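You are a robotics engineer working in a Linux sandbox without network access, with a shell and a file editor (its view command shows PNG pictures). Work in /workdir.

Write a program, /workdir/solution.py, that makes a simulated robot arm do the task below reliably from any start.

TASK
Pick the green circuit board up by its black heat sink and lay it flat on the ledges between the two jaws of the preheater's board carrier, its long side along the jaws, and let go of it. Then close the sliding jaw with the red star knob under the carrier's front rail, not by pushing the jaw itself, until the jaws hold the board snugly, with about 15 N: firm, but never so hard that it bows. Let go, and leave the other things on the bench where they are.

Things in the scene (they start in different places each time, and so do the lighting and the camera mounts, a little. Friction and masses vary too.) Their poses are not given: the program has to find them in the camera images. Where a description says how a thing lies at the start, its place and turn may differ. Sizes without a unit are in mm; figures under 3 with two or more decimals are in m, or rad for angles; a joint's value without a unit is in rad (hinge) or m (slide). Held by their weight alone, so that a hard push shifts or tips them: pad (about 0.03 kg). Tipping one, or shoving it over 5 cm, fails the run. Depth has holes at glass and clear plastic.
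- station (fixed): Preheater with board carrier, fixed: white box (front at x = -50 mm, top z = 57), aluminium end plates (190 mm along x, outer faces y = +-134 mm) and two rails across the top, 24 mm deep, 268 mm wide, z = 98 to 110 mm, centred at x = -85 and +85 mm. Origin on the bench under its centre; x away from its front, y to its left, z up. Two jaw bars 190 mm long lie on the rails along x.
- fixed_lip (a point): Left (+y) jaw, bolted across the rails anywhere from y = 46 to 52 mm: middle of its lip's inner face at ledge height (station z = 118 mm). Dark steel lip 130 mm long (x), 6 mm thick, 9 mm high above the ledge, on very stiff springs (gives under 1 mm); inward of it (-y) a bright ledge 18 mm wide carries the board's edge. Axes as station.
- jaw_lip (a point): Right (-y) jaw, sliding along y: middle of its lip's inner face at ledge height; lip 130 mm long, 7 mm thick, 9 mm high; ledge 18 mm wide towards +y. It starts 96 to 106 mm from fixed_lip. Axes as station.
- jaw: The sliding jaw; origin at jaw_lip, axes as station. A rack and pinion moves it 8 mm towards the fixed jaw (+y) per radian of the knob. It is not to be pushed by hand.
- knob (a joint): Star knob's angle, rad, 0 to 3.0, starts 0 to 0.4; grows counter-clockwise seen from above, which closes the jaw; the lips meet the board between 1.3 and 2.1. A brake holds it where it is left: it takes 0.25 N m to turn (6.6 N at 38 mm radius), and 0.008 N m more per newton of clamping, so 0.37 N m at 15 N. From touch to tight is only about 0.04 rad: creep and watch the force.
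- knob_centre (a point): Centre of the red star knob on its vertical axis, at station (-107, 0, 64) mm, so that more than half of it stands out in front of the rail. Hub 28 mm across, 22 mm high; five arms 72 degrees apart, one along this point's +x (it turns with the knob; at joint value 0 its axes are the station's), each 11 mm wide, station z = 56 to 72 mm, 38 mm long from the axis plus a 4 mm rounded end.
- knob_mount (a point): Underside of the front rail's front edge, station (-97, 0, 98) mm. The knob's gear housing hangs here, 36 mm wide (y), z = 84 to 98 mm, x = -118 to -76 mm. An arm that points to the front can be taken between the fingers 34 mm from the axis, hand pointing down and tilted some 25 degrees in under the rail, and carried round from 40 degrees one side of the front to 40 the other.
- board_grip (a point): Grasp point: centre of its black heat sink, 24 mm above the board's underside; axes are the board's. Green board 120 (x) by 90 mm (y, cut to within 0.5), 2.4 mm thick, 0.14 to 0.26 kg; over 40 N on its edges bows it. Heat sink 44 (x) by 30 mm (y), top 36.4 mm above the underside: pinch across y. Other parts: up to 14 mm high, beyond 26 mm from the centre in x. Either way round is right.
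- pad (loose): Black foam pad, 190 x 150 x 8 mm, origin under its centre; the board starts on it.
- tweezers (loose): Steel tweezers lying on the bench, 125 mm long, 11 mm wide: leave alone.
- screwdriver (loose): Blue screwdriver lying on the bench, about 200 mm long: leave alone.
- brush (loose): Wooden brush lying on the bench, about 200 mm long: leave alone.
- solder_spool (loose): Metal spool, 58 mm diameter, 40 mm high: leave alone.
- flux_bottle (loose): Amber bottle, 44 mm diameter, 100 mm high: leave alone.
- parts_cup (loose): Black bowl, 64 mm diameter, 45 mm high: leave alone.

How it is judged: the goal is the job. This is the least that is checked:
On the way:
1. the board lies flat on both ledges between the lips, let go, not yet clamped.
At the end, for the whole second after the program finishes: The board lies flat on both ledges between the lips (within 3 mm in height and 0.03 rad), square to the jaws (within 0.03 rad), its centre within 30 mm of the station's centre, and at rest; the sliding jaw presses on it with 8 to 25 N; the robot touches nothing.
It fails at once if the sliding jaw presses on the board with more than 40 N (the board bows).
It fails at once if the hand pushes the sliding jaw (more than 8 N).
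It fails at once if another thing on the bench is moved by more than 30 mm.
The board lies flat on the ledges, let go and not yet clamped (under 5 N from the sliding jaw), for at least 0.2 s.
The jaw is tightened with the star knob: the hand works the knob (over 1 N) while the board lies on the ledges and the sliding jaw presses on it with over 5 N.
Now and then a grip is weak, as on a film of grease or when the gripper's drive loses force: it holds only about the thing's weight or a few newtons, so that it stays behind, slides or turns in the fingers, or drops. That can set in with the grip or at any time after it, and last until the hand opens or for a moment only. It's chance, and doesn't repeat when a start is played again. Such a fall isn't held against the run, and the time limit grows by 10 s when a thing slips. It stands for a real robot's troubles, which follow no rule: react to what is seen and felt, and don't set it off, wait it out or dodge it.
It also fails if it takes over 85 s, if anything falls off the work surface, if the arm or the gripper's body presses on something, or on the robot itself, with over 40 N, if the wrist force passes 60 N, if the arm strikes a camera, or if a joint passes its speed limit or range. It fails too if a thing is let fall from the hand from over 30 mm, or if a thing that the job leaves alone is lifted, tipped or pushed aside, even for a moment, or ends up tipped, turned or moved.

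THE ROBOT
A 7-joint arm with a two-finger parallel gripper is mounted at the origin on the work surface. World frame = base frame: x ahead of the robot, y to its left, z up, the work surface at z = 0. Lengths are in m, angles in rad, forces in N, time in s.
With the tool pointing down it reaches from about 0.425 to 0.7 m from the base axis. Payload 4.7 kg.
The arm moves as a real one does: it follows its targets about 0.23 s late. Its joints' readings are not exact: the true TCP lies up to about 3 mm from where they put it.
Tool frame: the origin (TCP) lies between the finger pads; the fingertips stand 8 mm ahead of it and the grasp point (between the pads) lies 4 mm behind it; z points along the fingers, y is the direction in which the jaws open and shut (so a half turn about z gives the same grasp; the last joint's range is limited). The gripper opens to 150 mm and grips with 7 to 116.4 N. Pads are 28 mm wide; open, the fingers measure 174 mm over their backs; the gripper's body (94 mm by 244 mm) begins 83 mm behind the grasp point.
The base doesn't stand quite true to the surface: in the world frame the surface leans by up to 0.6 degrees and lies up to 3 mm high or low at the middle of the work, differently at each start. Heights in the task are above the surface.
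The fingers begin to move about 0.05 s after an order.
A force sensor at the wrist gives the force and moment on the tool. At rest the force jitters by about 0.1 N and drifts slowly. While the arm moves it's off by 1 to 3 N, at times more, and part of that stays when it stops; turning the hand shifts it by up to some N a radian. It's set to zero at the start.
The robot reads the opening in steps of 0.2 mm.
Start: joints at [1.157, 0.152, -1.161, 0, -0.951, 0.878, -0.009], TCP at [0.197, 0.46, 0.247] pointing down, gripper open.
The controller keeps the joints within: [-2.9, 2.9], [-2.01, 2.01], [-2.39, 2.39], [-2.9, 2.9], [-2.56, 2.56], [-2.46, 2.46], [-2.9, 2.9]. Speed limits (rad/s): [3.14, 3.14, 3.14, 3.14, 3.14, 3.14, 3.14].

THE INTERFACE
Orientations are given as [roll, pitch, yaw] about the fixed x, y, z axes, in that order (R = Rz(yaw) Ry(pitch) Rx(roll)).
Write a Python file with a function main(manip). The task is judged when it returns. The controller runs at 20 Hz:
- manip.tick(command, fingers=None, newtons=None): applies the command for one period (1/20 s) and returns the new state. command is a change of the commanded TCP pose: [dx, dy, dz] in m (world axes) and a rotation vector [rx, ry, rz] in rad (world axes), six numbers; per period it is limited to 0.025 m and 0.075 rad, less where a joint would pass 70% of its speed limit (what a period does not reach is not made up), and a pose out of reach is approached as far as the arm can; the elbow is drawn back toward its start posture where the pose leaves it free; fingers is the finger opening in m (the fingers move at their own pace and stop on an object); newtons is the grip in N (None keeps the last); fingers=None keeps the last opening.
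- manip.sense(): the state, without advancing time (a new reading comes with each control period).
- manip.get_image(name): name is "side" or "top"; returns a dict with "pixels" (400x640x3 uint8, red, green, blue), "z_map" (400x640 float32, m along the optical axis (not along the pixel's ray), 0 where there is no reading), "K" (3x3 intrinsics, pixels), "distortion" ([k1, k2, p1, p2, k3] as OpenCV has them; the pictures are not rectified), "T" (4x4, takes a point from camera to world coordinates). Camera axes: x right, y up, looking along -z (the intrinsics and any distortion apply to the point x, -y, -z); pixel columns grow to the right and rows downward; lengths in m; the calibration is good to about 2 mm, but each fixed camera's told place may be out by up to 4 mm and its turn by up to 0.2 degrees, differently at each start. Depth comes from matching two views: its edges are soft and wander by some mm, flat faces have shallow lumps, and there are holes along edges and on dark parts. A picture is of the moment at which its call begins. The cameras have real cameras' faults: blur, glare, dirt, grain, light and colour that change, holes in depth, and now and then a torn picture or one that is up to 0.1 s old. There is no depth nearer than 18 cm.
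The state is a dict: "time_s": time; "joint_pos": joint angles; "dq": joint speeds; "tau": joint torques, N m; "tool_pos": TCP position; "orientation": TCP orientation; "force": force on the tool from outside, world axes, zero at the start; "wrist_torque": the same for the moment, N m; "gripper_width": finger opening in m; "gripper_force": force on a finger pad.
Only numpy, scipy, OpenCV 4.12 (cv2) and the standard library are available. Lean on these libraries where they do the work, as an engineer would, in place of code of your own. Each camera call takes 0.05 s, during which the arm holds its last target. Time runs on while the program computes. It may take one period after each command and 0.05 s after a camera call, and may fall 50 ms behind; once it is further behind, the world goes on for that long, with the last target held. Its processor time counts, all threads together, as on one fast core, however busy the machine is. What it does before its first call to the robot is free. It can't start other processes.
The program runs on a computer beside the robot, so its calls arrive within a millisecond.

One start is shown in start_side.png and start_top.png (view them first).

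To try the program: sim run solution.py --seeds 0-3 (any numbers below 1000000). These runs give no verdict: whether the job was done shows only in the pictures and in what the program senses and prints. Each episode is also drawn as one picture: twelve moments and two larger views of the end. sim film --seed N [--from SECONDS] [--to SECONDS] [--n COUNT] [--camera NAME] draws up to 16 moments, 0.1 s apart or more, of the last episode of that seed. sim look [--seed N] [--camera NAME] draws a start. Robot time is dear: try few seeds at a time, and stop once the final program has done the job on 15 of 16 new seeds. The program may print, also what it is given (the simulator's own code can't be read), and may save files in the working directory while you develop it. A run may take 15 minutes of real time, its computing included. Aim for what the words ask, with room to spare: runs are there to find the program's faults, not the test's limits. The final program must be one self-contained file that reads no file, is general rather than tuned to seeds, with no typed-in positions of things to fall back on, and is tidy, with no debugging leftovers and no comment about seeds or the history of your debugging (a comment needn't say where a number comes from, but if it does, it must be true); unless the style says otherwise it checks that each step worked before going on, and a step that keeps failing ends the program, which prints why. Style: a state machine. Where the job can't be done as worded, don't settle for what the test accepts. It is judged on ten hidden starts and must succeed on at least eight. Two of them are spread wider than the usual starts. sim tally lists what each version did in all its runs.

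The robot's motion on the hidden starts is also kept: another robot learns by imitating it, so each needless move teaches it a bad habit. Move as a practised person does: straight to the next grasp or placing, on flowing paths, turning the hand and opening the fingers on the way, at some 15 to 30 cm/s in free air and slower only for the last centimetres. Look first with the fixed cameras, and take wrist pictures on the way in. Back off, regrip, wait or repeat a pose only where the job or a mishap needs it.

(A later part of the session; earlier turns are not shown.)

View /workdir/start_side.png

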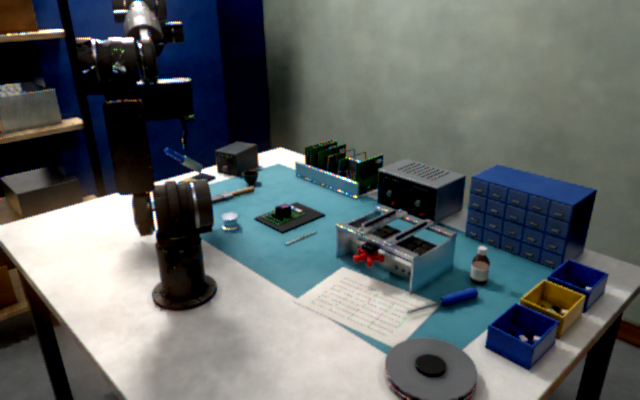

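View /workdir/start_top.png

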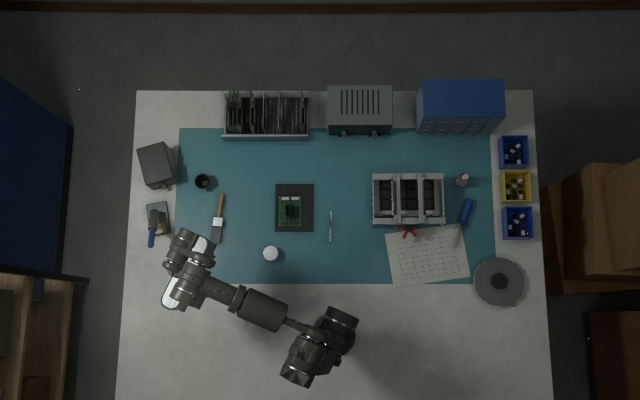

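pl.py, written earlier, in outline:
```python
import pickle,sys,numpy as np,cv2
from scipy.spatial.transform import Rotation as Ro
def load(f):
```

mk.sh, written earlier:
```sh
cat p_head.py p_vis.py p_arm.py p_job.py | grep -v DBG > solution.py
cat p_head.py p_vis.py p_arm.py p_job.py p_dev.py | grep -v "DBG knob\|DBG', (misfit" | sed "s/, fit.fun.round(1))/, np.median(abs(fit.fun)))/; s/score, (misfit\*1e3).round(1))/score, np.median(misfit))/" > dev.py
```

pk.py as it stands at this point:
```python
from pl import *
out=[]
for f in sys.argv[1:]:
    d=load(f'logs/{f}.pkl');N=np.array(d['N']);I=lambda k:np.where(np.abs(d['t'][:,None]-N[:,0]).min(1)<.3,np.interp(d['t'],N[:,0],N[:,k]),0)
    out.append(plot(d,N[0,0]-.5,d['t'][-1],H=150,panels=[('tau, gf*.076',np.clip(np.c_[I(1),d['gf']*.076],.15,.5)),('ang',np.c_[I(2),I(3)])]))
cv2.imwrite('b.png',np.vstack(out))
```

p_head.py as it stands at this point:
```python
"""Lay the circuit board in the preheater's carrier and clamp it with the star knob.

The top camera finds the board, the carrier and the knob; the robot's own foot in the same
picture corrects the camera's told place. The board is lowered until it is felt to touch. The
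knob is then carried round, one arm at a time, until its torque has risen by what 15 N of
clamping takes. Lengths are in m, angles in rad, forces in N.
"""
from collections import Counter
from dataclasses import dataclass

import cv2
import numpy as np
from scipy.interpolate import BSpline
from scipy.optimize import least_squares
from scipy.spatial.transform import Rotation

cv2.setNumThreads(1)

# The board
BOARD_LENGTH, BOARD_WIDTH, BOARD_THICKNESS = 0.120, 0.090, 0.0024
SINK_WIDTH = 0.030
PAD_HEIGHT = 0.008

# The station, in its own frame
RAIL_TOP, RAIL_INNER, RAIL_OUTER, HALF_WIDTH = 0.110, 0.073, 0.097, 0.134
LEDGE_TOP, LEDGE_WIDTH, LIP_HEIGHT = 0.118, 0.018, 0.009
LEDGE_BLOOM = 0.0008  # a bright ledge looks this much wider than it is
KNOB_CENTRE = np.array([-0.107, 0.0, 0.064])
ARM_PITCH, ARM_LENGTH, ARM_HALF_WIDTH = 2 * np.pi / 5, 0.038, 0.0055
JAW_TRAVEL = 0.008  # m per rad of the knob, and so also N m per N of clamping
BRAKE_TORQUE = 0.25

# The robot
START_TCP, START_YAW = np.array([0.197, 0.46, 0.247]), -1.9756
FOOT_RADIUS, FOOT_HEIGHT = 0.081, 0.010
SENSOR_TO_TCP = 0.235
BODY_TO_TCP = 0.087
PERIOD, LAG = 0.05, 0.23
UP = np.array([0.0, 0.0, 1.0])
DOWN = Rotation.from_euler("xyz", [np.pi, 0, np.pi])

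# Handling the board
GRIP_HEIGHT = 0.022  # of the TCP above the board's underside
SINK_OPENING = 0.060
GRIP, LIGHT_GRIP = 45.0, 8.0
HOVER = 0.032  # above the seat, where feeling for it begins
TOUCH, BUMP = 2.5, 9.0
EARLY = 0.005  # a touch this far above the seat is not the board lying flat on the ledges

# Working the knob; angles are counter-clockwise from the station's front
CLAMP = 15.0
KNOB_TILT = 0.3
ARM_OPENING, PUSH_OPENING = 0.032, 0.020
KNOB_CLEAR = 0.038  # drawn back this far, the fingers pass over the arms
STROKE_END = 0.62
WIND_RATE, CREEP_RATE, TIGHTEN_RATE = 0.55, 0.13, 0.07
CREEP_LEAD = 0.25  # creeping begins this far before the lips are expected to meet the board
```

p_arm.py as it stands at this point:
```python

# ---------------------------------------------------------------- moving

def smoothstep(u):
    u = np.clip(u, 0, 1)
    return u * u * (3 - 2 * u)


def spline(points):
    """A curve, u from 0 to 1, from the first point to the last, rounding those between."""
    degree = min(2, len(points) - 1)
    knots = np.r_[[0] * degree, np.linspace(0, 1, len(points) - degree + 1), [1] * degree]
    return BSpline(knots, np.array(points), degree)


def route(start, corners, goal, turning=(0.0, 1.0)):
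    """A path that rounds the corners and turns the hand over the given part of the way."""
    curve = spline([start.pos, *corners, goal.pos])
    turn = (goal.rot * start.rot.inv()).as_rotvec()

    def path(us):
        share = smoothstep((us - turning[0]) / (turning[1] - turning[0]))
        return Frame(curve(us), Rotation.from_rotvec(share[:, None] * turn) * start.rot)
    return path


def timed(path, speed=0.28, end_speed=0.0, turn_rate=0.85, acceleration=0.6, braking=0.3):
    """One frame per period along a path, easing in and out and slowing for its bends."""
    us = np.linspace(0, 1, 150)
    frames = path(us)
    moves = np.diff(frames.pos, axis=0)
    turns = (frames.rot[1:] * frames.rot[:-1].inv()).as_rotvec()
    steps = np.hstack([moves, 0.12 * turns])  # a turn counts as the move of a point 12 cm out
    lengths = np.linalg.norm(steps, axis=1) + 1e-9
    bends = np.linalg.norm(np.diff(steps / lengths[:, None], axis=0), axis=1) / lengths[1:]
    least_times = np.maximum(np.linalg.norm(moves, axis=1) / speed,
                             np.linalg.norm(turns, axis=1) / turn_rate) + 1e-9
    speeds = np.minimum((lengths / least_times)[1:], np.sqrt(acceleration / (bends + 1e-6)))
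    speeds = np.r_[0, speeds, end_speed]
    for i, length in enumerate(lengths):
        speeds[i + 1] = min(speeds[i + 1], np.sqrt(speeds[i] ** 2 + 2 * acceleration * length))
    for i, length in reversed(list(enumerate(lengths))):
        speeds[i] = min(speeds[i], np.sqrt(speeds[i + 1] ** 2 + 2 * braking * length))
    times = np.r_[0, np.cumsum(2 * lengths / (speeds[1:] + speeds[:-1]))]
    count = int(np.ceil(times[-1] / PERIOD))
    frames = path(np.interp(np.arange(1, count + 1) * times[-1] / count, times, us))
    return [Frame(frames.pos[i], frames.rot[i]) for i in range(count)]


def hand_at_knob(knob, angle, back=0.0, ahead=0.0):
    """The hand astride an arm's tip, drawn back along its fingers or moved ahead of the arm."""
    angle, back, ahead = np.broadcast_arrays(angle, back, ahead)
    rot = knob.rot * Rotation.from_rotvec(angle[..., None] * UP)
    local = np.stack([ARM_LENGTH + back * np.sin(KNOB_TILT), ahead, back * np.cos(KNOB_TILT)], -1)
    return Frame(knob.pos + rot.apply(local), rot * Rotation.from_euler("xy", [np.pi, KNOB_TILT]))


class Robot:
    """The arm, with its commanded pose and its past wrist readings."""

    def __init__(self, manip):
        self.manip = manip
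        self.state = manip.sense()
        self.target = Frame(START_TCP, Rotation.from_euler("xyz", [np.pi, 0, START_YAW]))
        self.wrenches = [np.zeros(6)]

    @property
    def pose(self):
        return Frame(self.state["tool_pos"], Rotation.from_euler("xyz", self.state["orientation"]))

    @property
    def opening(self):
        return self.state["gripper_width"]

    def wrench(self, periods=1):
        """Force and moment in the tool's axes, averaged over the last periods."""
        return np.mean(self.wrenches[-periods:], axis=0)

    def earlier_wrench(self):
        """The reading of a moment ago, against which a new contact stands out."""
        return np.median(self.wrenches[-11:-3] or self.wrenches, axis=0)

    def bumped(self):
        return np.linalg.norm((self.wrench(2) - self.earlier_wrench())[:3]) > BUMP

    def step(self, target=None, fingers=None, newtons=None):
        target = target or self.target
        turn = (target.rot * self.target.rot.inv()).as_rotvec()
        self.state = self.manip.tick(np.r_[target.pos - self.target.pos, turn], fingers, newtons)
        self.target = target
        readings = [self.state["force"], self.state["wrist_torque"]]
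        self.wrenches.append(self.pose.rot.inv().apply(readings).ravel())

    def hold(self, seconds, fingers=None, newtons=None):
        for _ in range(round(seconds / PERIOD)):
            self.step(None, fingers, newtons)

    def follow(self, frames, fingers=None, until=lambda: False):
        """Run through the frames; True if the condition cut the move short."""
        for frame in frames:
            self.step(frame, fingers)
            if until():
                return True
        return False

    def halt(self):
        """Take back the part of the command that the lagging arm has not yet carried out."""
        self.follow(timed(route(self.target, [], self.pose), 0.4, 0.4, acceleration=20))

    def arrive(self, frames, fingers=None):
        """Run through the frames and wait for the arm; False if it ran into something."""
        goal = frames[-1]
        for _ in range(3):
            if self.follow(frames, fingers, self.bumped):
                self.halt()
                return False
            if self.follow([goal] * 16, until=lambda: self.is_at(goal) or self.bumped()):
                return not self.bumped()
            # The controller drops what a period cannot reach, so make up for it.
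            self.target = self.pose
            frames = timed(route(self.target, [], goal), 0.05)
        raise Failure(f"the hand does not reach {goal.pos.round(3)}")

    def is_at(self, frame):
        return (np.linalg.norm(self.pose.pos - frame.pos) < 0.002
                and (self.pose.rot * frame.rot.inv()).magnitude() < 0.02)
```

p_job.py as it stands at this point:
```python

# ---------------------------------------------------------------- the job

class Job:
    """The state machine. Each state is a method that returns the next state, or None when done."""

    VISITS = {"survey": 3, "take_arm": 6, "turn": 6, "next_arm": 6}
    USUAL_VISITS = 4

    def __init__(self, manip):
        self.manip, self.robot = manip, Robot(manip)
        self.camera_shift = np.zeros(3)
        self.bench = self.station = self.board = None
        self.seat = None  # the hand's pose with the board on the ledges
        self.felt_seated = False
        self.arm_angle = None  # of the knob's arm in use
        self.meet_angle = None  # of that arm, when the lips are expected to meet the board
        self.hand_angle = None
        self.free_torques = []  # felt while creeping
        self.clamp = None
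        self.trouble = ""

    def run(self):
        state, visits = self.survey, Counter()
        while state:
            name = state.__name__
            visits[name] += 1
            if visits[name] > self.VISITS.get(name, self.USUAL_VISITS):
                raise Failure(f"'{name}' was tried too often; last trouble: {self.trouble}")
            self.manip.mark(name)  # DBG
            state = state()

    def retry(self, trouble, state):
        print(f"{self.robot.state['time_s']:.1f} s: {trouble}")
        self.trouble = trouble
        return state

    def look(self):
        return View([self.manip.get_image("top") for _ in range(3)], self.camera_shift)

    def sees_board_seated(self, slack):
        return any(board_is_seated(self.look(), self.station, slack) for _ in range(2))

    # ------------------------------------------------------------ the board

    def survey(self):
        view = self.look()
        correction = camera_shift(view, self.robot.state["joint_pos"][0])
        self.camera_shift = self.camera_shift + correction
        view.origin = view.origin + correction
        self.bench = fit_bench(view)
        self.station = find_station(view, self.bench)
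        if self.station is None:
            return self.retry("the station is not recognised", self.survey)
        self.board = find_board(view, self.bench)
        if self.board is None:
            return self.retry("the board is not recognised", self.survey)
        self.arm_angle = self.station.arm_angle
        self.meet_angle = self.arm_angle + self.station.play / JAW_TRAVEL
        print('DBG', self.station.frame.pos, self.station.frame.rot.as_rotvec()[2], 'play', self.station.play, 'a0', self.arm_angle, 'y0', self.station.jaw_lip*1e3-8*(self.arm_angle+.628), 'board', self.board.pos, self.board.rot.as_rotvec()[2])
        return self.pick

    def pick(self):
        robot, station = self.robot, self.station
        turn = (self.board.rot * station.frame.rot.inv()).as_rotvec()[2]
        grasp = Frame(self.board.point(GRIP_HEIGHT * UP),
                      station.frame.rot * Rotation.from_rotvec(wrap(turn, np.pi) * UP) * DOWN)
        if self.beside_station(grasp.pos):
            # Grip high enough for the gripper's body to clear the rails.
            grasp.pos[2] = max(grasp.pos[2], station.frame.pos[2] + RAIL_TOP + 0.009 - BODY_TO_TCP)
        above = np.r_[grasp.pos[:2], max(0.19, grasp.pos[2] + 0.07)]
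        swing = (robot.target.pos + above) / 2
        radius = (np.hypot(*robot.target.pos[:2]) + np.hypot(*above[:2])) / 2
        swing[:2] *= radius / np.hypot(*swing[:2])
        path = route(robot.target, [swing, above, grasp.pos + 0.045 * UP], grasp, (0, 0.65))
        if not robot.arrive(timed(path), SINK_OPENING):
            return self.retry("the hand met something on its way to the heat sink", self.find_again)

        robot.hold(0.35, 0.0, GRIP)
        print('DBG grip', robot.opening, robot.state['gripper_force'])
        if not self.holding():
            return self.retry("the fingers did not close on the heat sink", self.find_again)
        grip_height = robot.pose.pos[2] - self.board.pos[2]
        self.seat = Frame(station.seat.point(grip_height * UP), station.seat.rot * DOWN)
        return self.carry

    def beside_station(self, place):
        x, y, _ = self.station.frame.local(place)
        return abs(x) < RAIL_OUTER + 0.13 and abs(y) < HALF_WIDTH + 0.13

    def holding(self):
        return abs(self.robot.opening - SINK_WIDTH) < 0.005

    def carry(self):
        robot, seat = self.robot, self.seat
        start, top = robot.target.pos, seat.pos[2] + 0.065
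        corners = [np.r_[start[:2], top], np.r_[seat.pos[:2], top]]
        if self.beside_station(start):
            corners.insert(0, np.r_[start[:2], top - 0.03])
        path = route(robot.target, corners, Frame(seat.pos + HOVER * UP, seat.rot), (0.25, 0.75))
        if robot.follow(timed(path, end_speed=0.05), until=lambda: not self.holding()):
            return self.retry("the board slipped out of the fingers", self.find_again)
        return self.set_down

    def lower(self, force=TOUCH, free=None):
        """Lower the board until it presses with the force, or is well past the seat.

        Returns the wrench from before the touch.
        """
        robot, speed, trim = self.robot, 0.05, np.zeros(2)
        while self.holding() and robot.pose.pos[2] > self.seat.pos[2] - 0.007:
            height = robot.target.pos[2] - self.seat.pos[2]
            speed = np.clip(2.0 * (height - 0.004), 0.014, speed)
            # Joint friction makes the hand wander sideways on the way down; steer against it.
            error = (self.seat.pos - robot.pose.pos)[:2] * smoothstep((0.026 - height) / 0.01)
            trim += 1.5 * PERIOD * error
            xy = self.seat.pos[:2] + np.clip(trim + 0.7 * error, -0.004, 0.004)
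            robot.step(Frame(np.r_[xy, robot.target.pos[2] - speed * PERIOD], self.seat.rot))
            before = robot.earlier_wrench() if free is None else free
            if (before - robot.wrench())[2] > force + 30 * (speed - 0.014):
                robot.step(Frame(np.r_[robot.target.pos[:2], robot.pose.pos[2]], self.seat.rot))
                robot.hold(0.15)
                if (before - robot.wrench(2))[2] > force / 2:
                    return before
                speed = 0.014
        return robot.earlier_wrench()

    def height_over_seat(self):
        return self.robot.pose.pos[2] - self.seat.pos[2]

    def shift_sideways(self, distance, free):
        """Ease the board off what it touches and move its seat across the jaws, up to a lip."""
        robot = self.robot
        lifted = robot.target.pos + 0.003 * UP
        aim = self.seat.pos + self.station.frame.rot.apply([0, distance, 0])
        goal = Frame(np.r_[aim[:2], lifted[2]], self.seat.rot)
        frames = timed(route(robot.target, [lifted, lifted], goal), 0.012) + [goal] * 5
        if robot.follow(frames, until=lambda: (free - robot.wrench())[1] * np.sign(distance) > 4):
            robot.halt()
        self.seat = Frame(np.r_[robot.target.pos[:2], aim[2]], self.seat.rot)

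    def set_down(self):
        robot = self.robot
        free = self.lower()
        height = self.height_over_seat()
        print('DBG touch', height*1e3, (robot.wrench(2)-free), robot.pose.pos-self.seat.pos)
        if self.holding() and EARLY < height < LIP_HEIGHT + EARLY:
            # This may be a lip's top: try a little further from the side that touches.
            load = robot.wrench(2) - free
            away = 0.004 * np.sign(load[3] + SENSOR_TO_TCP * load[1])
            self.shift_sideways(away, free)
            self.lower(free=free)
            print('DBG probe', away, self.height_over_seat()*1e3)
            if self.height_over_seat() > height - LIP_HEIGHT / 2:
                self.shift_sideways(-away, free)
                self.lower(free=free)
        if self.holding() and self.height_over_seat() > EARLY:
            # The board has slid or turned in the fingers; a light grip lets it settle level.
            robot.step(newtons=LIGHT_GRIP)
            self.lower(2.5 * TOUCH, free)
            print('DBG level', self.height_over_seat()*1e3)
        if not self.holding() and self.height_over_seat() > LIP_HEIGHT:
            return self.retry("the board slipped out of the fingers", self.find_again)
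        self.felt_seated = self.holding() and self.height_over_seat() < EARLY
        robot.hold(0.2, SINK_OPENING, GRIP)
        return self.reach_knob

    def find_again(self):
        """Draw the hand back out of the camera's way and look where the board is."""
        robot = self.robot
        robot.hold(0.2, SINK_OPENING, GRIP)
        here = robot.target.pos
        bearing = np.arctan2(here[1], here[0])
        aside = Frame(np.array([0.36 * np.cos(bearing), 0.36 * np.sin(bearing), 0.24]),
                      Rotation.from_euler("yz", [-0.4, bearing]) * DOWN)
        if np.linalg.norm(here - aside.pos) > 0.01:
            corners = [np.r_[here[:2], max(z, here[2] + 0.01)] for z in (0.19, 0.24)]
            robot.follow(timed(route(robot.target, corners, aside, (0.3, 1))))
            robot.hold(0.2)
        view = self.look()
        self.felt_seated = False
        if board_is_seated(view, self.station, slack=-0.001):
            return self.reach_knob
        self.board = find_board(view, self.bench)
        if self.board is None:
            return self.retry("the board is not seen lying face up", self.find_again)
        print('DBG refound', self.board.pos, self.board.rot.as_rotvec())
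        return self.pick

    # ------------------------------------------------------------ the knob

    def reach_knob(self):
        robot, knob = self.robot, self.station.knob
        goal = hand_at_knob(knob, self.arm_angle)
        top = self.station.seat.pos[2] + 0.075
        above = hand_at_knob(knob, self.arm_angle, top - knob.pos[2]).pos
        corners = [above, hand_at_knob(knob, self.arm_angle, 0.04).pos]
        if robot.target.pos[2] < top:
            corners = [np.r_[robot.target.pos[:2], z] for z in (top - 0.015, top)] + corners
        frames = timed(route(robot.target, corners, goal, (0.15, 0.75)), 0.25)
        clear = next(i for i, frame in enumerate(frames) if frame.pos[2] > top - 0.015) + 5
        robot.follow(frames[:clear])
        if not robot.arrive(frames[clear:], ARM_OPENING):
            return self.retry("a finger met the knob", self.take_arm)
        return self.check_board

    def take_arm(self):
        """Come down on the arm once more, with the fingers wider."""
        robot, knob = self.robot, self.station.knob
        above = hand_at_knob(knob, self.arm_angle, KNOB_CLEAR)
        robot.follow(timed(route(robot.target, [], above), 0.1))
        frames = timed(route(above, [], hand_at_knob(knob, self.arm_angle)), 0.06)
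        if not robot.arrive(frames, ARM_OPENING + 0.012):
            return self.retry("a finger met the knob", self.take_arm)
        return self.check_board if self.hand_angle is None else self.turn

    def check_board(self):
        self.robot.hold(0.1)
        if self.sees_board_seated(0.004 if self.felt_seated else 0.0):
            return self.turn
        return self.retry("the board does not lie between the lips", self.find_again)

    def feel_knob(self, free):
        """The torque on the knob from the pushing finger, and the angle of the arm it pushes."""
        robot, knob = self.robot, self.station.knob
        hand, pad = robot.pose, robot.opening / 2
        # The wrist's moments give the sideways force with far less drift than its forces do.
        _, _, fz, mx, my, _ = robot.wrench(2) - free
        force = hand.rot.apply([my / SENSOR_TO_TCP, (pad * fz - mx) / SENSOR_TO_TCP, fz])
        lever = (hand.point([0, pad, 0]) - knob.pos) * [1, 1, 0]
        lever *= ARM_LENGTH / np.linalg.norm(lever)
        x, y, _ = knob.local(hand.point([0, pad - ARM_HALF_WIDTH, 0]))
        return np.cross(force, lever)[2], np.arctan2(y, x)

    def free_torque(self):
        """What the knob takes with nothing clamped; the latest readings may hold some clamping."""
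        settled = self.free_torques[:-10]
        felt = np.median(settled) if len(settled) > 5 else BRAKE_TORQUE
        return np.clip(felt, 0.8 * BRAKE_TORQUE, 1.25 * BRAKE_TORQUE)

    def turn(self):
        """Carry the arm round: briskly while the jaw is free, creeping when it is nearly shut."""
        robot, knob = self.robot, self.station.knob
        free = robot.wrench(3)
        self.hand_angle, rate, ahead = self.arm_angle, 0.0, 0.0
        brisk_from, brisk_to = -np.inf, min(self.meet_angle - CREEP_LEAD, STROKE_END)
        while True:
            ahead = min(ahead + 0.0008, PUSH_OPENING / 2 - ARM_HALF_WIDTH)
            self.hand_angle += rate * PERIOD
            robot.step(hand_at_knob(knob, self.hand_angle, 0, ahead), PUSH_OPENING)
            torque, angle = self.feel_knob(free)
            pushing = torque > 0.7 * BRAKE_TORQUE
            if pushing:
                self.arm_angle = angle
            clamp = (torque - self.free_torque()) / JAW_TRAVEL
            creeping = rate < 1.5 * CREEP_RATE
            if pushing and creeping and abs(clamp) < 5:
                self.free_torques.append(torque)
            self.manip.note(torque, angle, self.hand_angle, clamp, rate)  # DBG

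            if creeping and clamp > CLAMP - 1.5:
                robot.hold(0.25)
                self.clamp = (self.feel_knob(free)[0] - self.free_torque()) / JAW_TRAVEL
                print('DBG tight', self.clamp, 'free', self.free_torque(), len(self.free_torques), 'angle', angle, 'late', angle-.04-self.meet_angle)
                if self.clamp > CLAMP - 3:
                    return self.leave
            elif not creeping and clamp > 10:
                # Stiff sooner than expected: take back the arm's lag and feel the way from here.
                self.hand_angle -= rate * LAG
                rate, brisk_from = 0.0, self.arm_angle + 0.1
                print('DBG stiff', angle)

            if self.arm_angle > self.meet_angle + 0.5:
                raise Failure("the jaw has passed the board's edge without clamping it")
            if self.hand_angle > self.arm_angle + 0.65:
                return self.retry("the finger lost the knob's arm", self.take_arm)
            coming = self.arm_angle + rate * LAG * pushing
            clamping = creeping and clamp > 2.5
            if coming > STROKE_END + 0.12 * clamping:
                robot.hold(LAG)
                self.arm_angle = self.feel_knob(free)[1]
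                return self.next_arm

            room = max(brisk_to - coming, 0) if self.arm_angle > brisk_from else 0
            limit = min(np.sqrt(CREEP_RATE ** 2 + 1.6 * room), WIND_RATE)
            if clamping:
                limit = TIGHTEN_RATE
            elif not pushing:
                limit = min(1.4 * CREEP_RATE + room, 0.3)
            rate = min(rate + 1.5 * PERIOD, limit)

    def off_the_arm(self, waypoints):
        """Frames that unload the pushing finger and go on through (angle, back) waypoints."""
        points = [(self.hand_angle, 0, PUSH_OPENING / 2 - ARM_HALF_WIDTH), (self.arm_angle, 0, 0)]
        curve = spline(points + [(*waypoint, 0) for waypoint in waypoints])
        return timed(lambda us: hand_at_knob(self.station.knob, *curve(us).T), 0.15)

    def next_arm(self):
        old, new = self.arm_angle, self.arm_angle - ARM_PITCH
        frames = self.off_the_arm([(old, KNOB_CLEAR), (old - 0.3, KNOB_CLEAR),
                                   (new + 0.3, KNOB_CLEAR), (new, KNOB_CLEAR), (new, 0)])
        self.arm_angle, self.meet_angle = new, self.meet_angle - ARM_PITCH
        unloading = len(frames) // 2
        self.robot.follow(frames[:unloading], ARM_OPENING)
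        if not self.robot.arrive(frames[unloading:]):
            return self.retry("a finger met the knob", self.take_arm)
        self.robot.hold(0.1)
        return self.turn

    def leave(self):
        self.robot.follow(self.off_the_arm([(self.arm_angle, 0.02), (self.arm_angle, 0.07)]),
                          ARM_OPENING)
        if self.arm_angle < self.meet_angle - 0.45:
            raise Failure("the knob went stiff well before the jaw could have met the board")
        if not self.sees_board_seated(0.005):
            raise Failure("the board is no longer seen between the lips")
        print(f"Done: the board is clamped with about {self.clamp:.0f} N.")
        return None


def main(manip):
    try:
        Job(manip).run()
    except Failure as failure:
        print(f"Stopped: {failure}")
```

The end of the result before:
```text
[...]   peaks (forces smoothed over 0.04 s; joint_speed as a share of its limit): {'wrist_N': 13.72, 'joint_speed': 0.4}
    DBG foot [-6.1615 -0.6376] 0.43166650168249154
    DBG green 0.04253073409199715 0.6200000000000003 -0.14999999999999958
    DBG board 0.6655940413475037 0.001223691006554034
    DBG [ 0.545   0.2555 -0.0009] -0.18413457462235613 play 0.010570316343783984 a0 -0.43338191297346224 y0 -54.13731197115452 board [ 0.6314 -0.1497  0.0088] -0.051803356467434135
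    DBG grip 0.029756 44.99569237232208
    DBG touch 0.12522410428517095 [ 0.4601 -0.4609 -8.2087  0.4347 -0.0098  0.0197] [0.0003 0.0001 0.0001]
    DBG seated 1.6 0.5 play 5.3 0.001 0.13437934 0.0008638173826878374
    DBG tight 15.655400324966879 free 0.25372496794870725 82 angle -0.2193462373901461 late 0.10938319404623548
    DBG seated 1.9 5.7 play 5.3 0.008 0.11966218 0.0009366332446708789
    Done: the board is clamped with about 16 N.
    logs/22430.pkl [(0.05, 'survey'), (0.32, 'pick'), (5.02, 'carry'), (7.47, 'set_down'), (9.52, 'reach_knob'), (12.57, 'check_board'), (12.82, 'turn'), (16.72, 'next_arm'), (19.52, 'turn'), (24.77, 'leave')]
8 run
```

```bash
cd /workdir; cat > an2.py <<'E'
from pl import *
import re
exec(open('p_head.py').read()+open('p_vis.py').read())
out=[]
for f,S in (('91567',(.5688,.2214,.0013,-.1439)),('32213',(.575,.2769,-.0008,.1574)),('31210',(.459,.2478,.0005,-.0469))):
    d=load(f'logs/{f}.pkl');t=d['t'];K=Frame.level(*S).moved(KNOB_CENTRE,np.pi);N=np.array(d['N']);t0=N[0,0]
    b=(t>t0-.45)&(t<t0);F=d['F']-d['F'][b].mean(0);M=d['Mt']-d['Mt'][b].mean(0);n=2*d['gf']
    L=.235;Fy=(.01*F[:,2]-M[:,0])/L;Fx=M[:,1]/L
    xc=(M[:,2]+.01*Fx)/np.maximum(Fy,2);loc=K.local(d['p']+d['R'].apply([0,.0045,0]))
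    I=lambda k:np.interp(t,N[:,0],N[:,k]);ty=K.rot.inv().apply(d['R'].apply([0,-1,0]));yaw=np.arctan2(-ty[:,0],ty[:,1])
    out.append(plot(d,t0,t0+5.4,W=640,H=220,panels=[('tau',np.clip(I(1),.15,.5)[:,None]),('N,Fy',np.c_[n,Fy]),('Fx,Fr,Fz',np.c_[Fx,Fx*.955-F[:,2]*.296,F[:,2]]),('xc,r,z',np.clip(np.c_[xc,np.hypot(loc[:,0],loc[:,1])-.038,loc[:,2]]*1e3,-16,12)),('ang,cmd,yaw',np.c_[I(2),I(3),yaw])]))
cv2.imwrite('a.png',np.hstack(out))
E
python3 an2.py; sim film --seed 10 --from 13 --to 18.3 --n 4 --camera top
```

View /workdir/a.png

```text
picture: /workdir/pics/part_0_10.png
```

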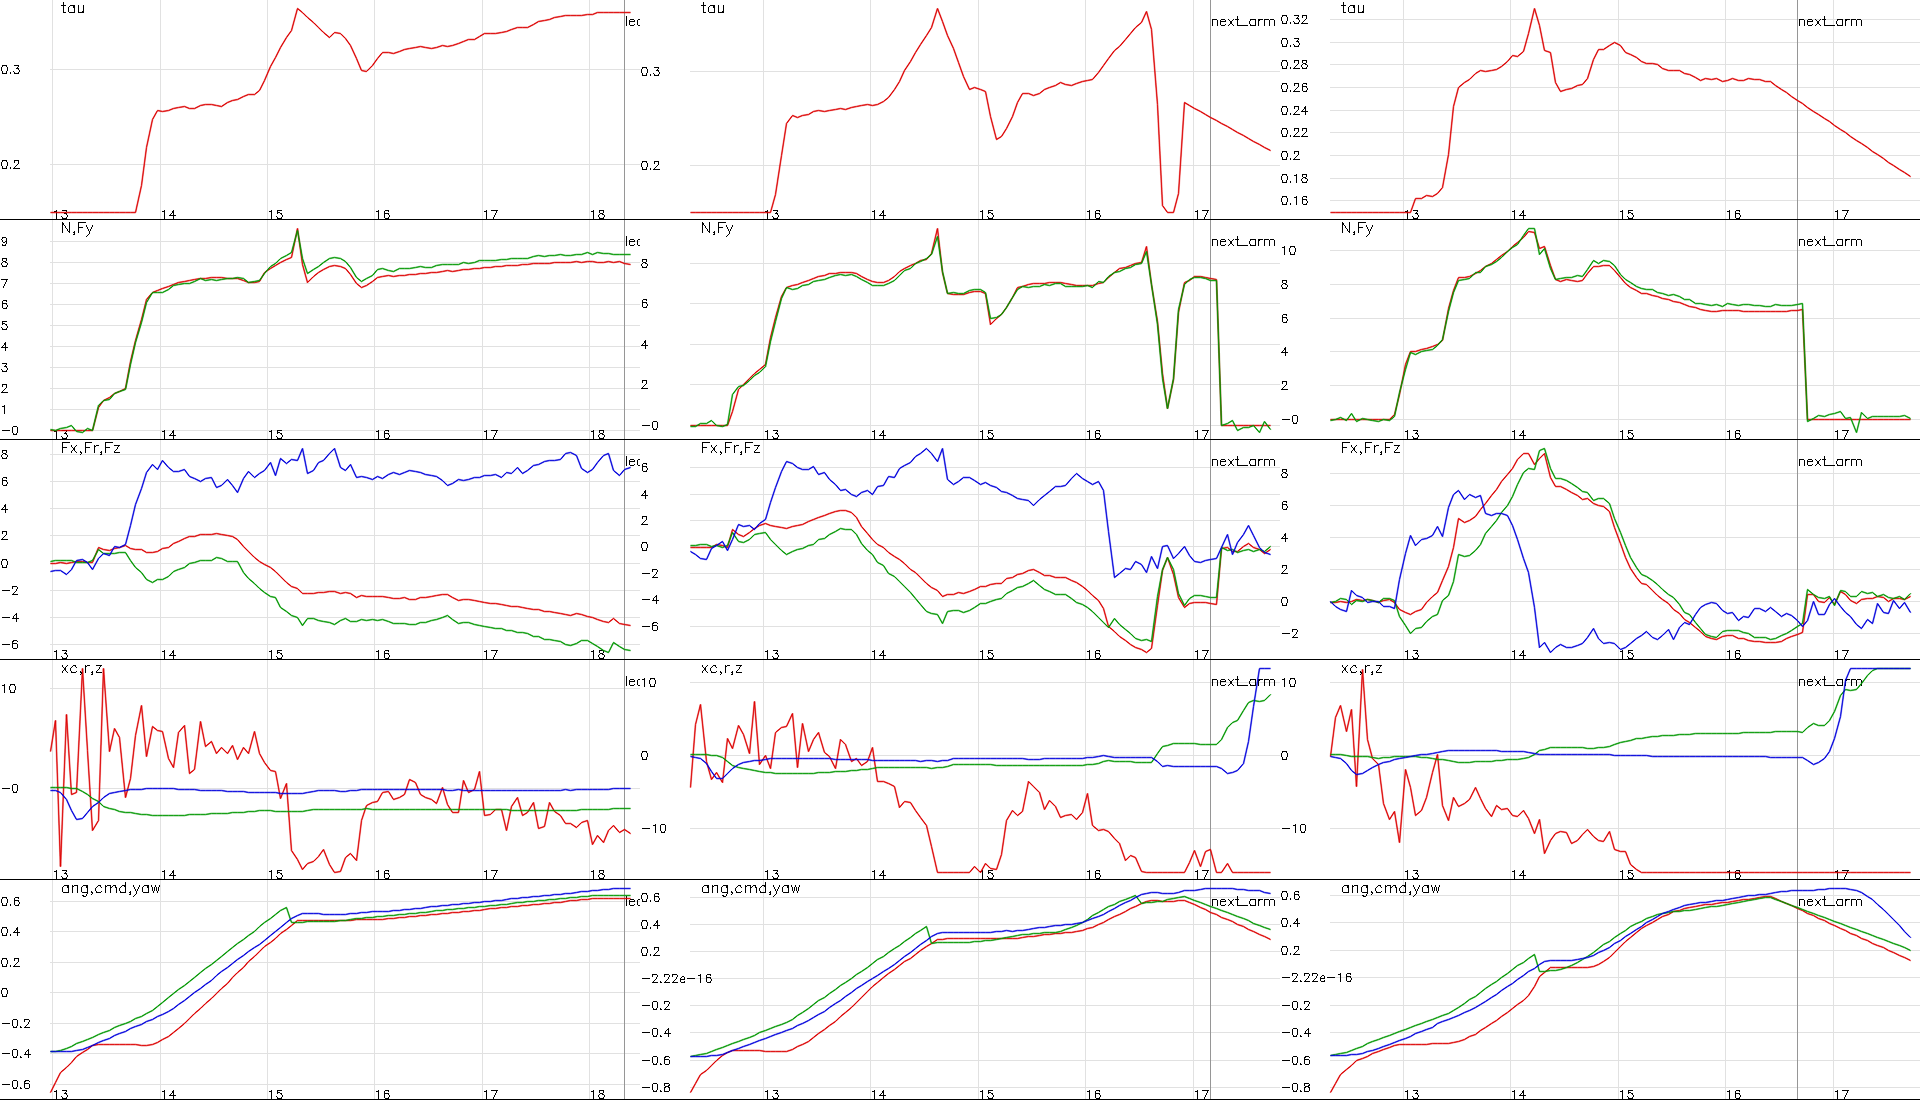

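```bash
cd /workdir; cat > ed.py <<'E'
def sub(f,*prs):
    s=open(f).read()
    for a,b in prs:
        assert s.count(a)==1,(f,a,s.count(a))
        s=s.replace(a,b)
    open(f,'w').write(s)
E
python3 - <<'E'
from ed import sub
sub('p_head.py',("STROKE_END = 0.62","STROKE_END = 0.52"),("KNOB_TILT = 0.3\n","KNOB_TILT = 0.3\nKNOB_SKEW = 0.18  # the hand is turned this far ahead, so that the pad bears on the arm's tip alone\n"),("CREEP_LEAD = 0.25 ","CREEP_LEAD = 0.27 "))
sub('p_arm.py',('''    rot = knob.rot * Rotation.from_rotvec(angle[..., None] * UP)
    local = np.stack([ARM_LENGTH + back * np.sin(KNOB_TILT), ahead, back * np.cos(KNOB_TILT)], -1)
    return Frame(knob.pos + rot.apply(local), rot * Rotation.from_euler("xy", [np.pi, KNOB_TILT]))
''','''    arm = knob.rot * Rotation.from_rotvec(angle[..., None] * UP)
    hand = arm * Rotation.from_euler("xyz", [np.pi, KNOB_TILT, KNOB_SKEW])
    offset = np.stack([np.full(angle.shape, 0.002), -ahead, -back], -1)
    return Frame(knob.pos + arm.apply([ARM_LENGTH, 0, 0]) + hand.apply(offset), hand)
'''))
sub('p_job.py',('''                if self.clamp > CLAMP - 3:
                    return self.leave
''','''                if self.clamp > CLAMP - 3 and self.arm_angle > self.meet_angle - 0.4:
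                    return self.leave
                if self.clamp > CLAMP - 3:
                    return self.retry("the knob is stiff with the jaw still open", self.take_arm)
'''),('''        if self.arm_angle < self.meet_angle - 0.45:
            raise Failure("the knob went stiff well before the jaw could have met the board")
''',''),
('''        above = hand_at_knob(knob, self.arm_angle, KNOB_CLEAR)
        robot.follow(timed(route(robot.target, [], above), 0.1))
''','''        above = hand_at_knob(knob, self.arm_angle, KNOB_CLEAR)
        robot.halt()
        robot.follow(timed(route(robot.target, [], above), 0.1), ARM_OPENING)
'''))
E
cat > pc.py <<'E'
from pl import *
out=[]
for f in sys.argv[1:]:
    d=load(f'logs/{f}.pkl');N=np.array(d['N']);t=d['t'];on=np.abs(t[:,None]-N[:,0]).min(1)<.3;I=lambda k:np.where(on,np.interp(t,N[:,0],N[:,k]),0)
    b=(t>N[0,0]-.45)&(t<N[0,0]);F=d['F']-d['F'][b].mean(0);M=d['Mt']-d['Mt'][b].mean(0);xc=(M[:,2]+.01*M[:,1]/.235)/np.maximum(2*d['gf'],4)*on
    out.append(plot(d,N[0,0]-.2,N[-1,0]+1.5,H=130,W=950,panels=[('tau, gf*.076 '+f,np.clip(np.c_[I(1),d['gf']*.076],.15,.5)),('xc,lead*30',np.c_[np.clip(xc*1e3,-16,10),(I(3)-I(2))*30])]))
if len(out)%2:out.append(out[0]*0)
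cv2.imwrite('b.png',np.vstack([np.hstack(out[i:i+2]) for i in range(0,len(out),2)]))
E
sh mk.sh; sim run dev.py --seeds 5,6,9,10,12,13 | grep -v "drawn\|printed" | tee out.txt; python3 pc.py $(grep -o 'logs/[0-9]*' out.txt | cut -c6-)
```

View /workdir/b.png

```text
seed 5: ran (24.38 s, 0.13 s of it while the program computed)
  peaks (forces smoothed over 0.04 s; joint_speed as a share of its limit): {'wrist_N': 11.99, 'joint_speed': 0.44}
    DBG foot [-0.8829  1.8218] 0.32606282830533795
    DBG green 0.045549485832452774 0.6100000000000003 0.24000000000000077
    DBG board 0.7243028283119202 0.0006269301530153935
    DBG [ 0.624  -0.2513 -0.0023] -0.08976498131722747 play 0.013686582217487614 a0 -0.4474142141049698 y0 -54.36242511794064 board [0.6141 0.2366 0.0103] -0.4209419614324045
    DBG grip 0.029756 45.014036893844604
    DBG touch 0.4195626233543803 [  0.8788   1.8546 -11.3977  -1.0585   0.4211   0.0296] [0.0008 0.0013 0.0004]
    DBG seated 1.2 0.9 play 6.8 0.018 0.20338753 0.0009979329255862957
    DBG tight 16.180811749020197 free 0.24187750488349846 34 angle -0.05837710034023964 late -0.10514860198530432
    DBG seated 1.2 6.8 play 6.8 0.017 0.19148414 0.000876667709683385
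    Done: the board is clamped with about 16 N.
    logs/71777.pkl [(0.05, 'survey'), (0.33, 'pick'), (4.48, 'carry'), (7.18, 'set_down'), (9.28, 'reach_knob'), (11.98, 'check_board'), (12.23, 'turn'), (15.13, 'next_arm'), (17.93, 'turn'), (21.93, 'leave')]
seed 6: ran (27.37 s, 0.12 s of it while the program computed)
  peaks (forces smoothed over 0.04 s; joint_speed as a share of its limit): {'wrist_N': 16.64, 'joint_speed': 0.47}
    DBG foot [-1.1474 -5.504 ] 0.15373736186370335
    DBG green 0.04954712465405464 0.5400000000000003 -0.11999999999999955
    DBG board 0.5523526072502136 0.00070294845325242
    DBG [0.459  0.2478 0.0005] -0.04688313400397233 play 0.010588509225112758 a0 -0.5656311859334952 y0 -54.177208410306584 board [ 0.546  -0.1222  0.008 ] -0.31565224097874434
    DBG grip 0.029756 44.99639868736267
    DBG touch 0.7492192669793785 [  1.9613  -1.1429 -12.7789   0.2868   0.3477   0.0121] [0.     0.     0.0007]
    DBG seated 0.4 4.0 play 5.3 0.001 0.21925075 0.0012420918086285403
    DBG stiff 0.003520605715251214
    DBG tight 16.66427020789765 free 0.26451869898391095 50 angle -0.370838194026938 late 0.08786640020337977
    DBG seated 0.4 5.8 play 5.3 0.015 0.21406437 0.0020569243959904808
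    Done: the board is clamped with about 17 N.
    logs/31210.pkl [(0.05, 'survey'), (0.33, 'pick'), (4.92, 'carry'), (7.28, 'set_down'), (9.32, 'reach_knob'), (12.03, 'check_board'), (12.28, 'turn'), (16.82, 'next_arm'), (20.73, 'turn'), (24.77, 'leave')]
seed 9: ran (24.85 s, 0.1 s of it while the program computed)
  peaks (forces smoothed over 0.04 s; joint_speed as a share of its limit): {'wrist_N': 13.22, 'joint_speed': 0.46}
    DBG foot [4.3287 2.1513] 0.5078528904850813
    DBG green 0.04559433460235596 0.5050000000000003 -0.11999999999999955
    DBG board 0.5216894745826721 0.0004215415833514098
    DBG [ 0.575   0.2769 -0.0008] 0.15738257727883015 play 0.01465796483916701 a0 -0.5724961111934574 y0 -53.54855282777691 board [ 0.5115 -0.1209  0.0086] -0.09628889520530261
    DBG grip 0.029756 44.98719334602356
    DBG touch -0.7121557550168467 [  1.839   -1.0178 -11.8296   0.2236   0.5916  -0.0075] [ 0.0003 -0.0003 -0.0007]
    DBG seated 1.8 -1.5 play 7.3 0.013 0.20883963 0.0009243849894551886
    DBG tight 16.49209612742273 free 0.2563616167087369 40 angle 0.0720873688979688 late 0.02897493663146731
    DBG seated 1.9 8.8 play 7.3 0.004 0.23449033 0.0013286241971648101
    Done: the board is clamped with about 16 N.
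    logs/32213.pkl [(0.05, 'survey'), (0.3, 'pick'), (4.7, 'carry'), (7.1, 'set_down'), (9.25, 'reach_knob'), (11.95, 'check_board'), (12.2, 'turn'), (15.15, 'next_arm'), (18.05, 'turn'), (22.45, 'leave')]
seed 10: ran (25.32 s, 0.12 s of it while the program computed)
  peaks (forces smoothed over 0.04 s; joint_speed as a share of its limit): {'wrist_N': 11.69, 'joint_speed': 0.42}
    DBG foot [-0.6734  2.9437] 0.13568077843952397
    DBG green 0.0504973903298378 0.5550000000000004 -0.23499999999999965
    DBG board 0.6794574856758118 0.0009448758650859747
    DBG [0.5688 0.2214 0.0013] -0.14391295894883815 play 0.013280829661553417 a0 -0.3887041498185094 y0 -53.92222359575188 board [ 0.5608 -0.2337  0.0065] -0.018745638758134633
    DBG grip 0.029756 45.001285672187805
    DBG touch -1.2458516307746192 [  2.4513   0.0564 -13.1347   0.6308   0.4539   0.0788] [ 0.0002  0.0002 -0.0012]
    DBG seated 2.8 -1.1 play 6.6 0.022 0.22084938 0.0009633058138201758
    DBG tight 16.582022960596806 free 0.2585921256685978 36 angle 0.08094134410336014 late 0.026178847663609776
    DBG seated 3.0 8.0 play 6.6 0.028 0.22334246 0.001410510555915502
    Done: the board is clamped with about 17 N.
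    logs/91567.pkl [(0.05, 'survey'), (0.33, 'pick'), (5.17, 'carry'), (7.78, 'set_down'), (9.97, 'reach_knob'), (12.72, 'check_board'), (12.97, 'turn'), (15.57, 'next_arm'), (18.62, 'turn'), (22.93, 'leave')]
seed 12: ran (23.05 s, 0.1 s of it while the program computed)
  peaks (forces smoothed over 0.04 s; joint_speed as a share of its limit): {'wrist_N': 16.04, 'joint_speed': 0.47}
    DBG foot [2.8313 5.067 ] 0.12272602877995842
    DBG green 0.04903929680585861 0.6000000000000003 0.2600000000000008
    DBG board 0.7148441076278687 0.0005202779383499291
    DBG [ 0.5649 -0.214   0.0003] -0.12867307158123578 play 0.007202079618289586 a0 -0.2997677792663061 y0 -53.45954924969665 board [0.6071 0.2569 0.0082] -0.18884750753415985
    DBG grip 0.029756 44.97027397155762
    DBG touch 4.8649782581293435 [-0.6512 -0.1383 -6.6745  0.2693  0.1827 -0.0274] [-0.0005  0.0002  0.0049]
    DBG seated 1.8 -0.8 play 3.6 0.003 0.21075046 0.0017619839671164064
    DBG tight 16.8544628677723 free 0.2565405654312046 46 angle -0.5327595444915043 late 0.08338534392452068
    DBG seated 1.5 3.1 play 3.6 0.001 0.2110601 0.0013363931512852256
    Done: the board is clamped with about 17 N.
    logs/78077.pkl [(0.05, 'survey'), (0.3, 'pick'), (4.2, 'carry'), (6.85, 'set_down'), (8.55, 'reach_knob'), (11.25, 'check_board'), (11.5, 'turn'), (15.2, 'next_arm'), (18.1, 'turn'), (20.65, 'leave')]
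seed 13: ran (23.87 s, 0.12 s of it while the program computed)
  peaks (forces smoothed over 0.04 s; joint_speed as a share of its limit): {'wrist_N': 12.62, 'joint_speed': 0.46}
    DBG foot [4.869  0.2649] 0.2035754659221385
    DBG green 0.04097791388630867 0.4950000000000003 0.2750000000000008
    DBG board 0.5789247155189514 0.0011633897335031344
    DBG [ 0.6028 -0.1708 -0.001 ] -0.0952678145664099 play 0.012153564646919468 a0 -0.6089610436106305 y0 -54.0083289321653 board [0.5013 0.2703 0.0095] -0.1196596340481616
    DBG grip 0.029756 44.9926632642746
    DBG touch 0.6182789998729898 [  0.8013   0.5431 -10.3763  -0.4775   0.6123  -0.0124] [-0.     -0.0003  0.0006]
    DBG seated -2.2 -0.2 play 6.1 0.002 0.15711498 0.0017488583623706975
    DBG tight 16.375989976544506 free 0.2589759254748123 55 angle -0.26533212396150785 late 0.041070400220106384
    DBG seated -1.6 6.6 play 6.1 0.015 0.15804791 0.001292273935825137
    Done: the board is clamped with about 16 N.
    logs/17936.pkl [(0.05, 'survey'), (0.33, 'pick'), (3.98, 'carry'), (6.58, 'set_down'), (8.62, 'reach_knob'), (11.32, 'check_board'), (11.57, 'turn'), (14.68, 'next_arm'), (17.52, 'turn'), (21.48, 'leave')]
6 run
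```

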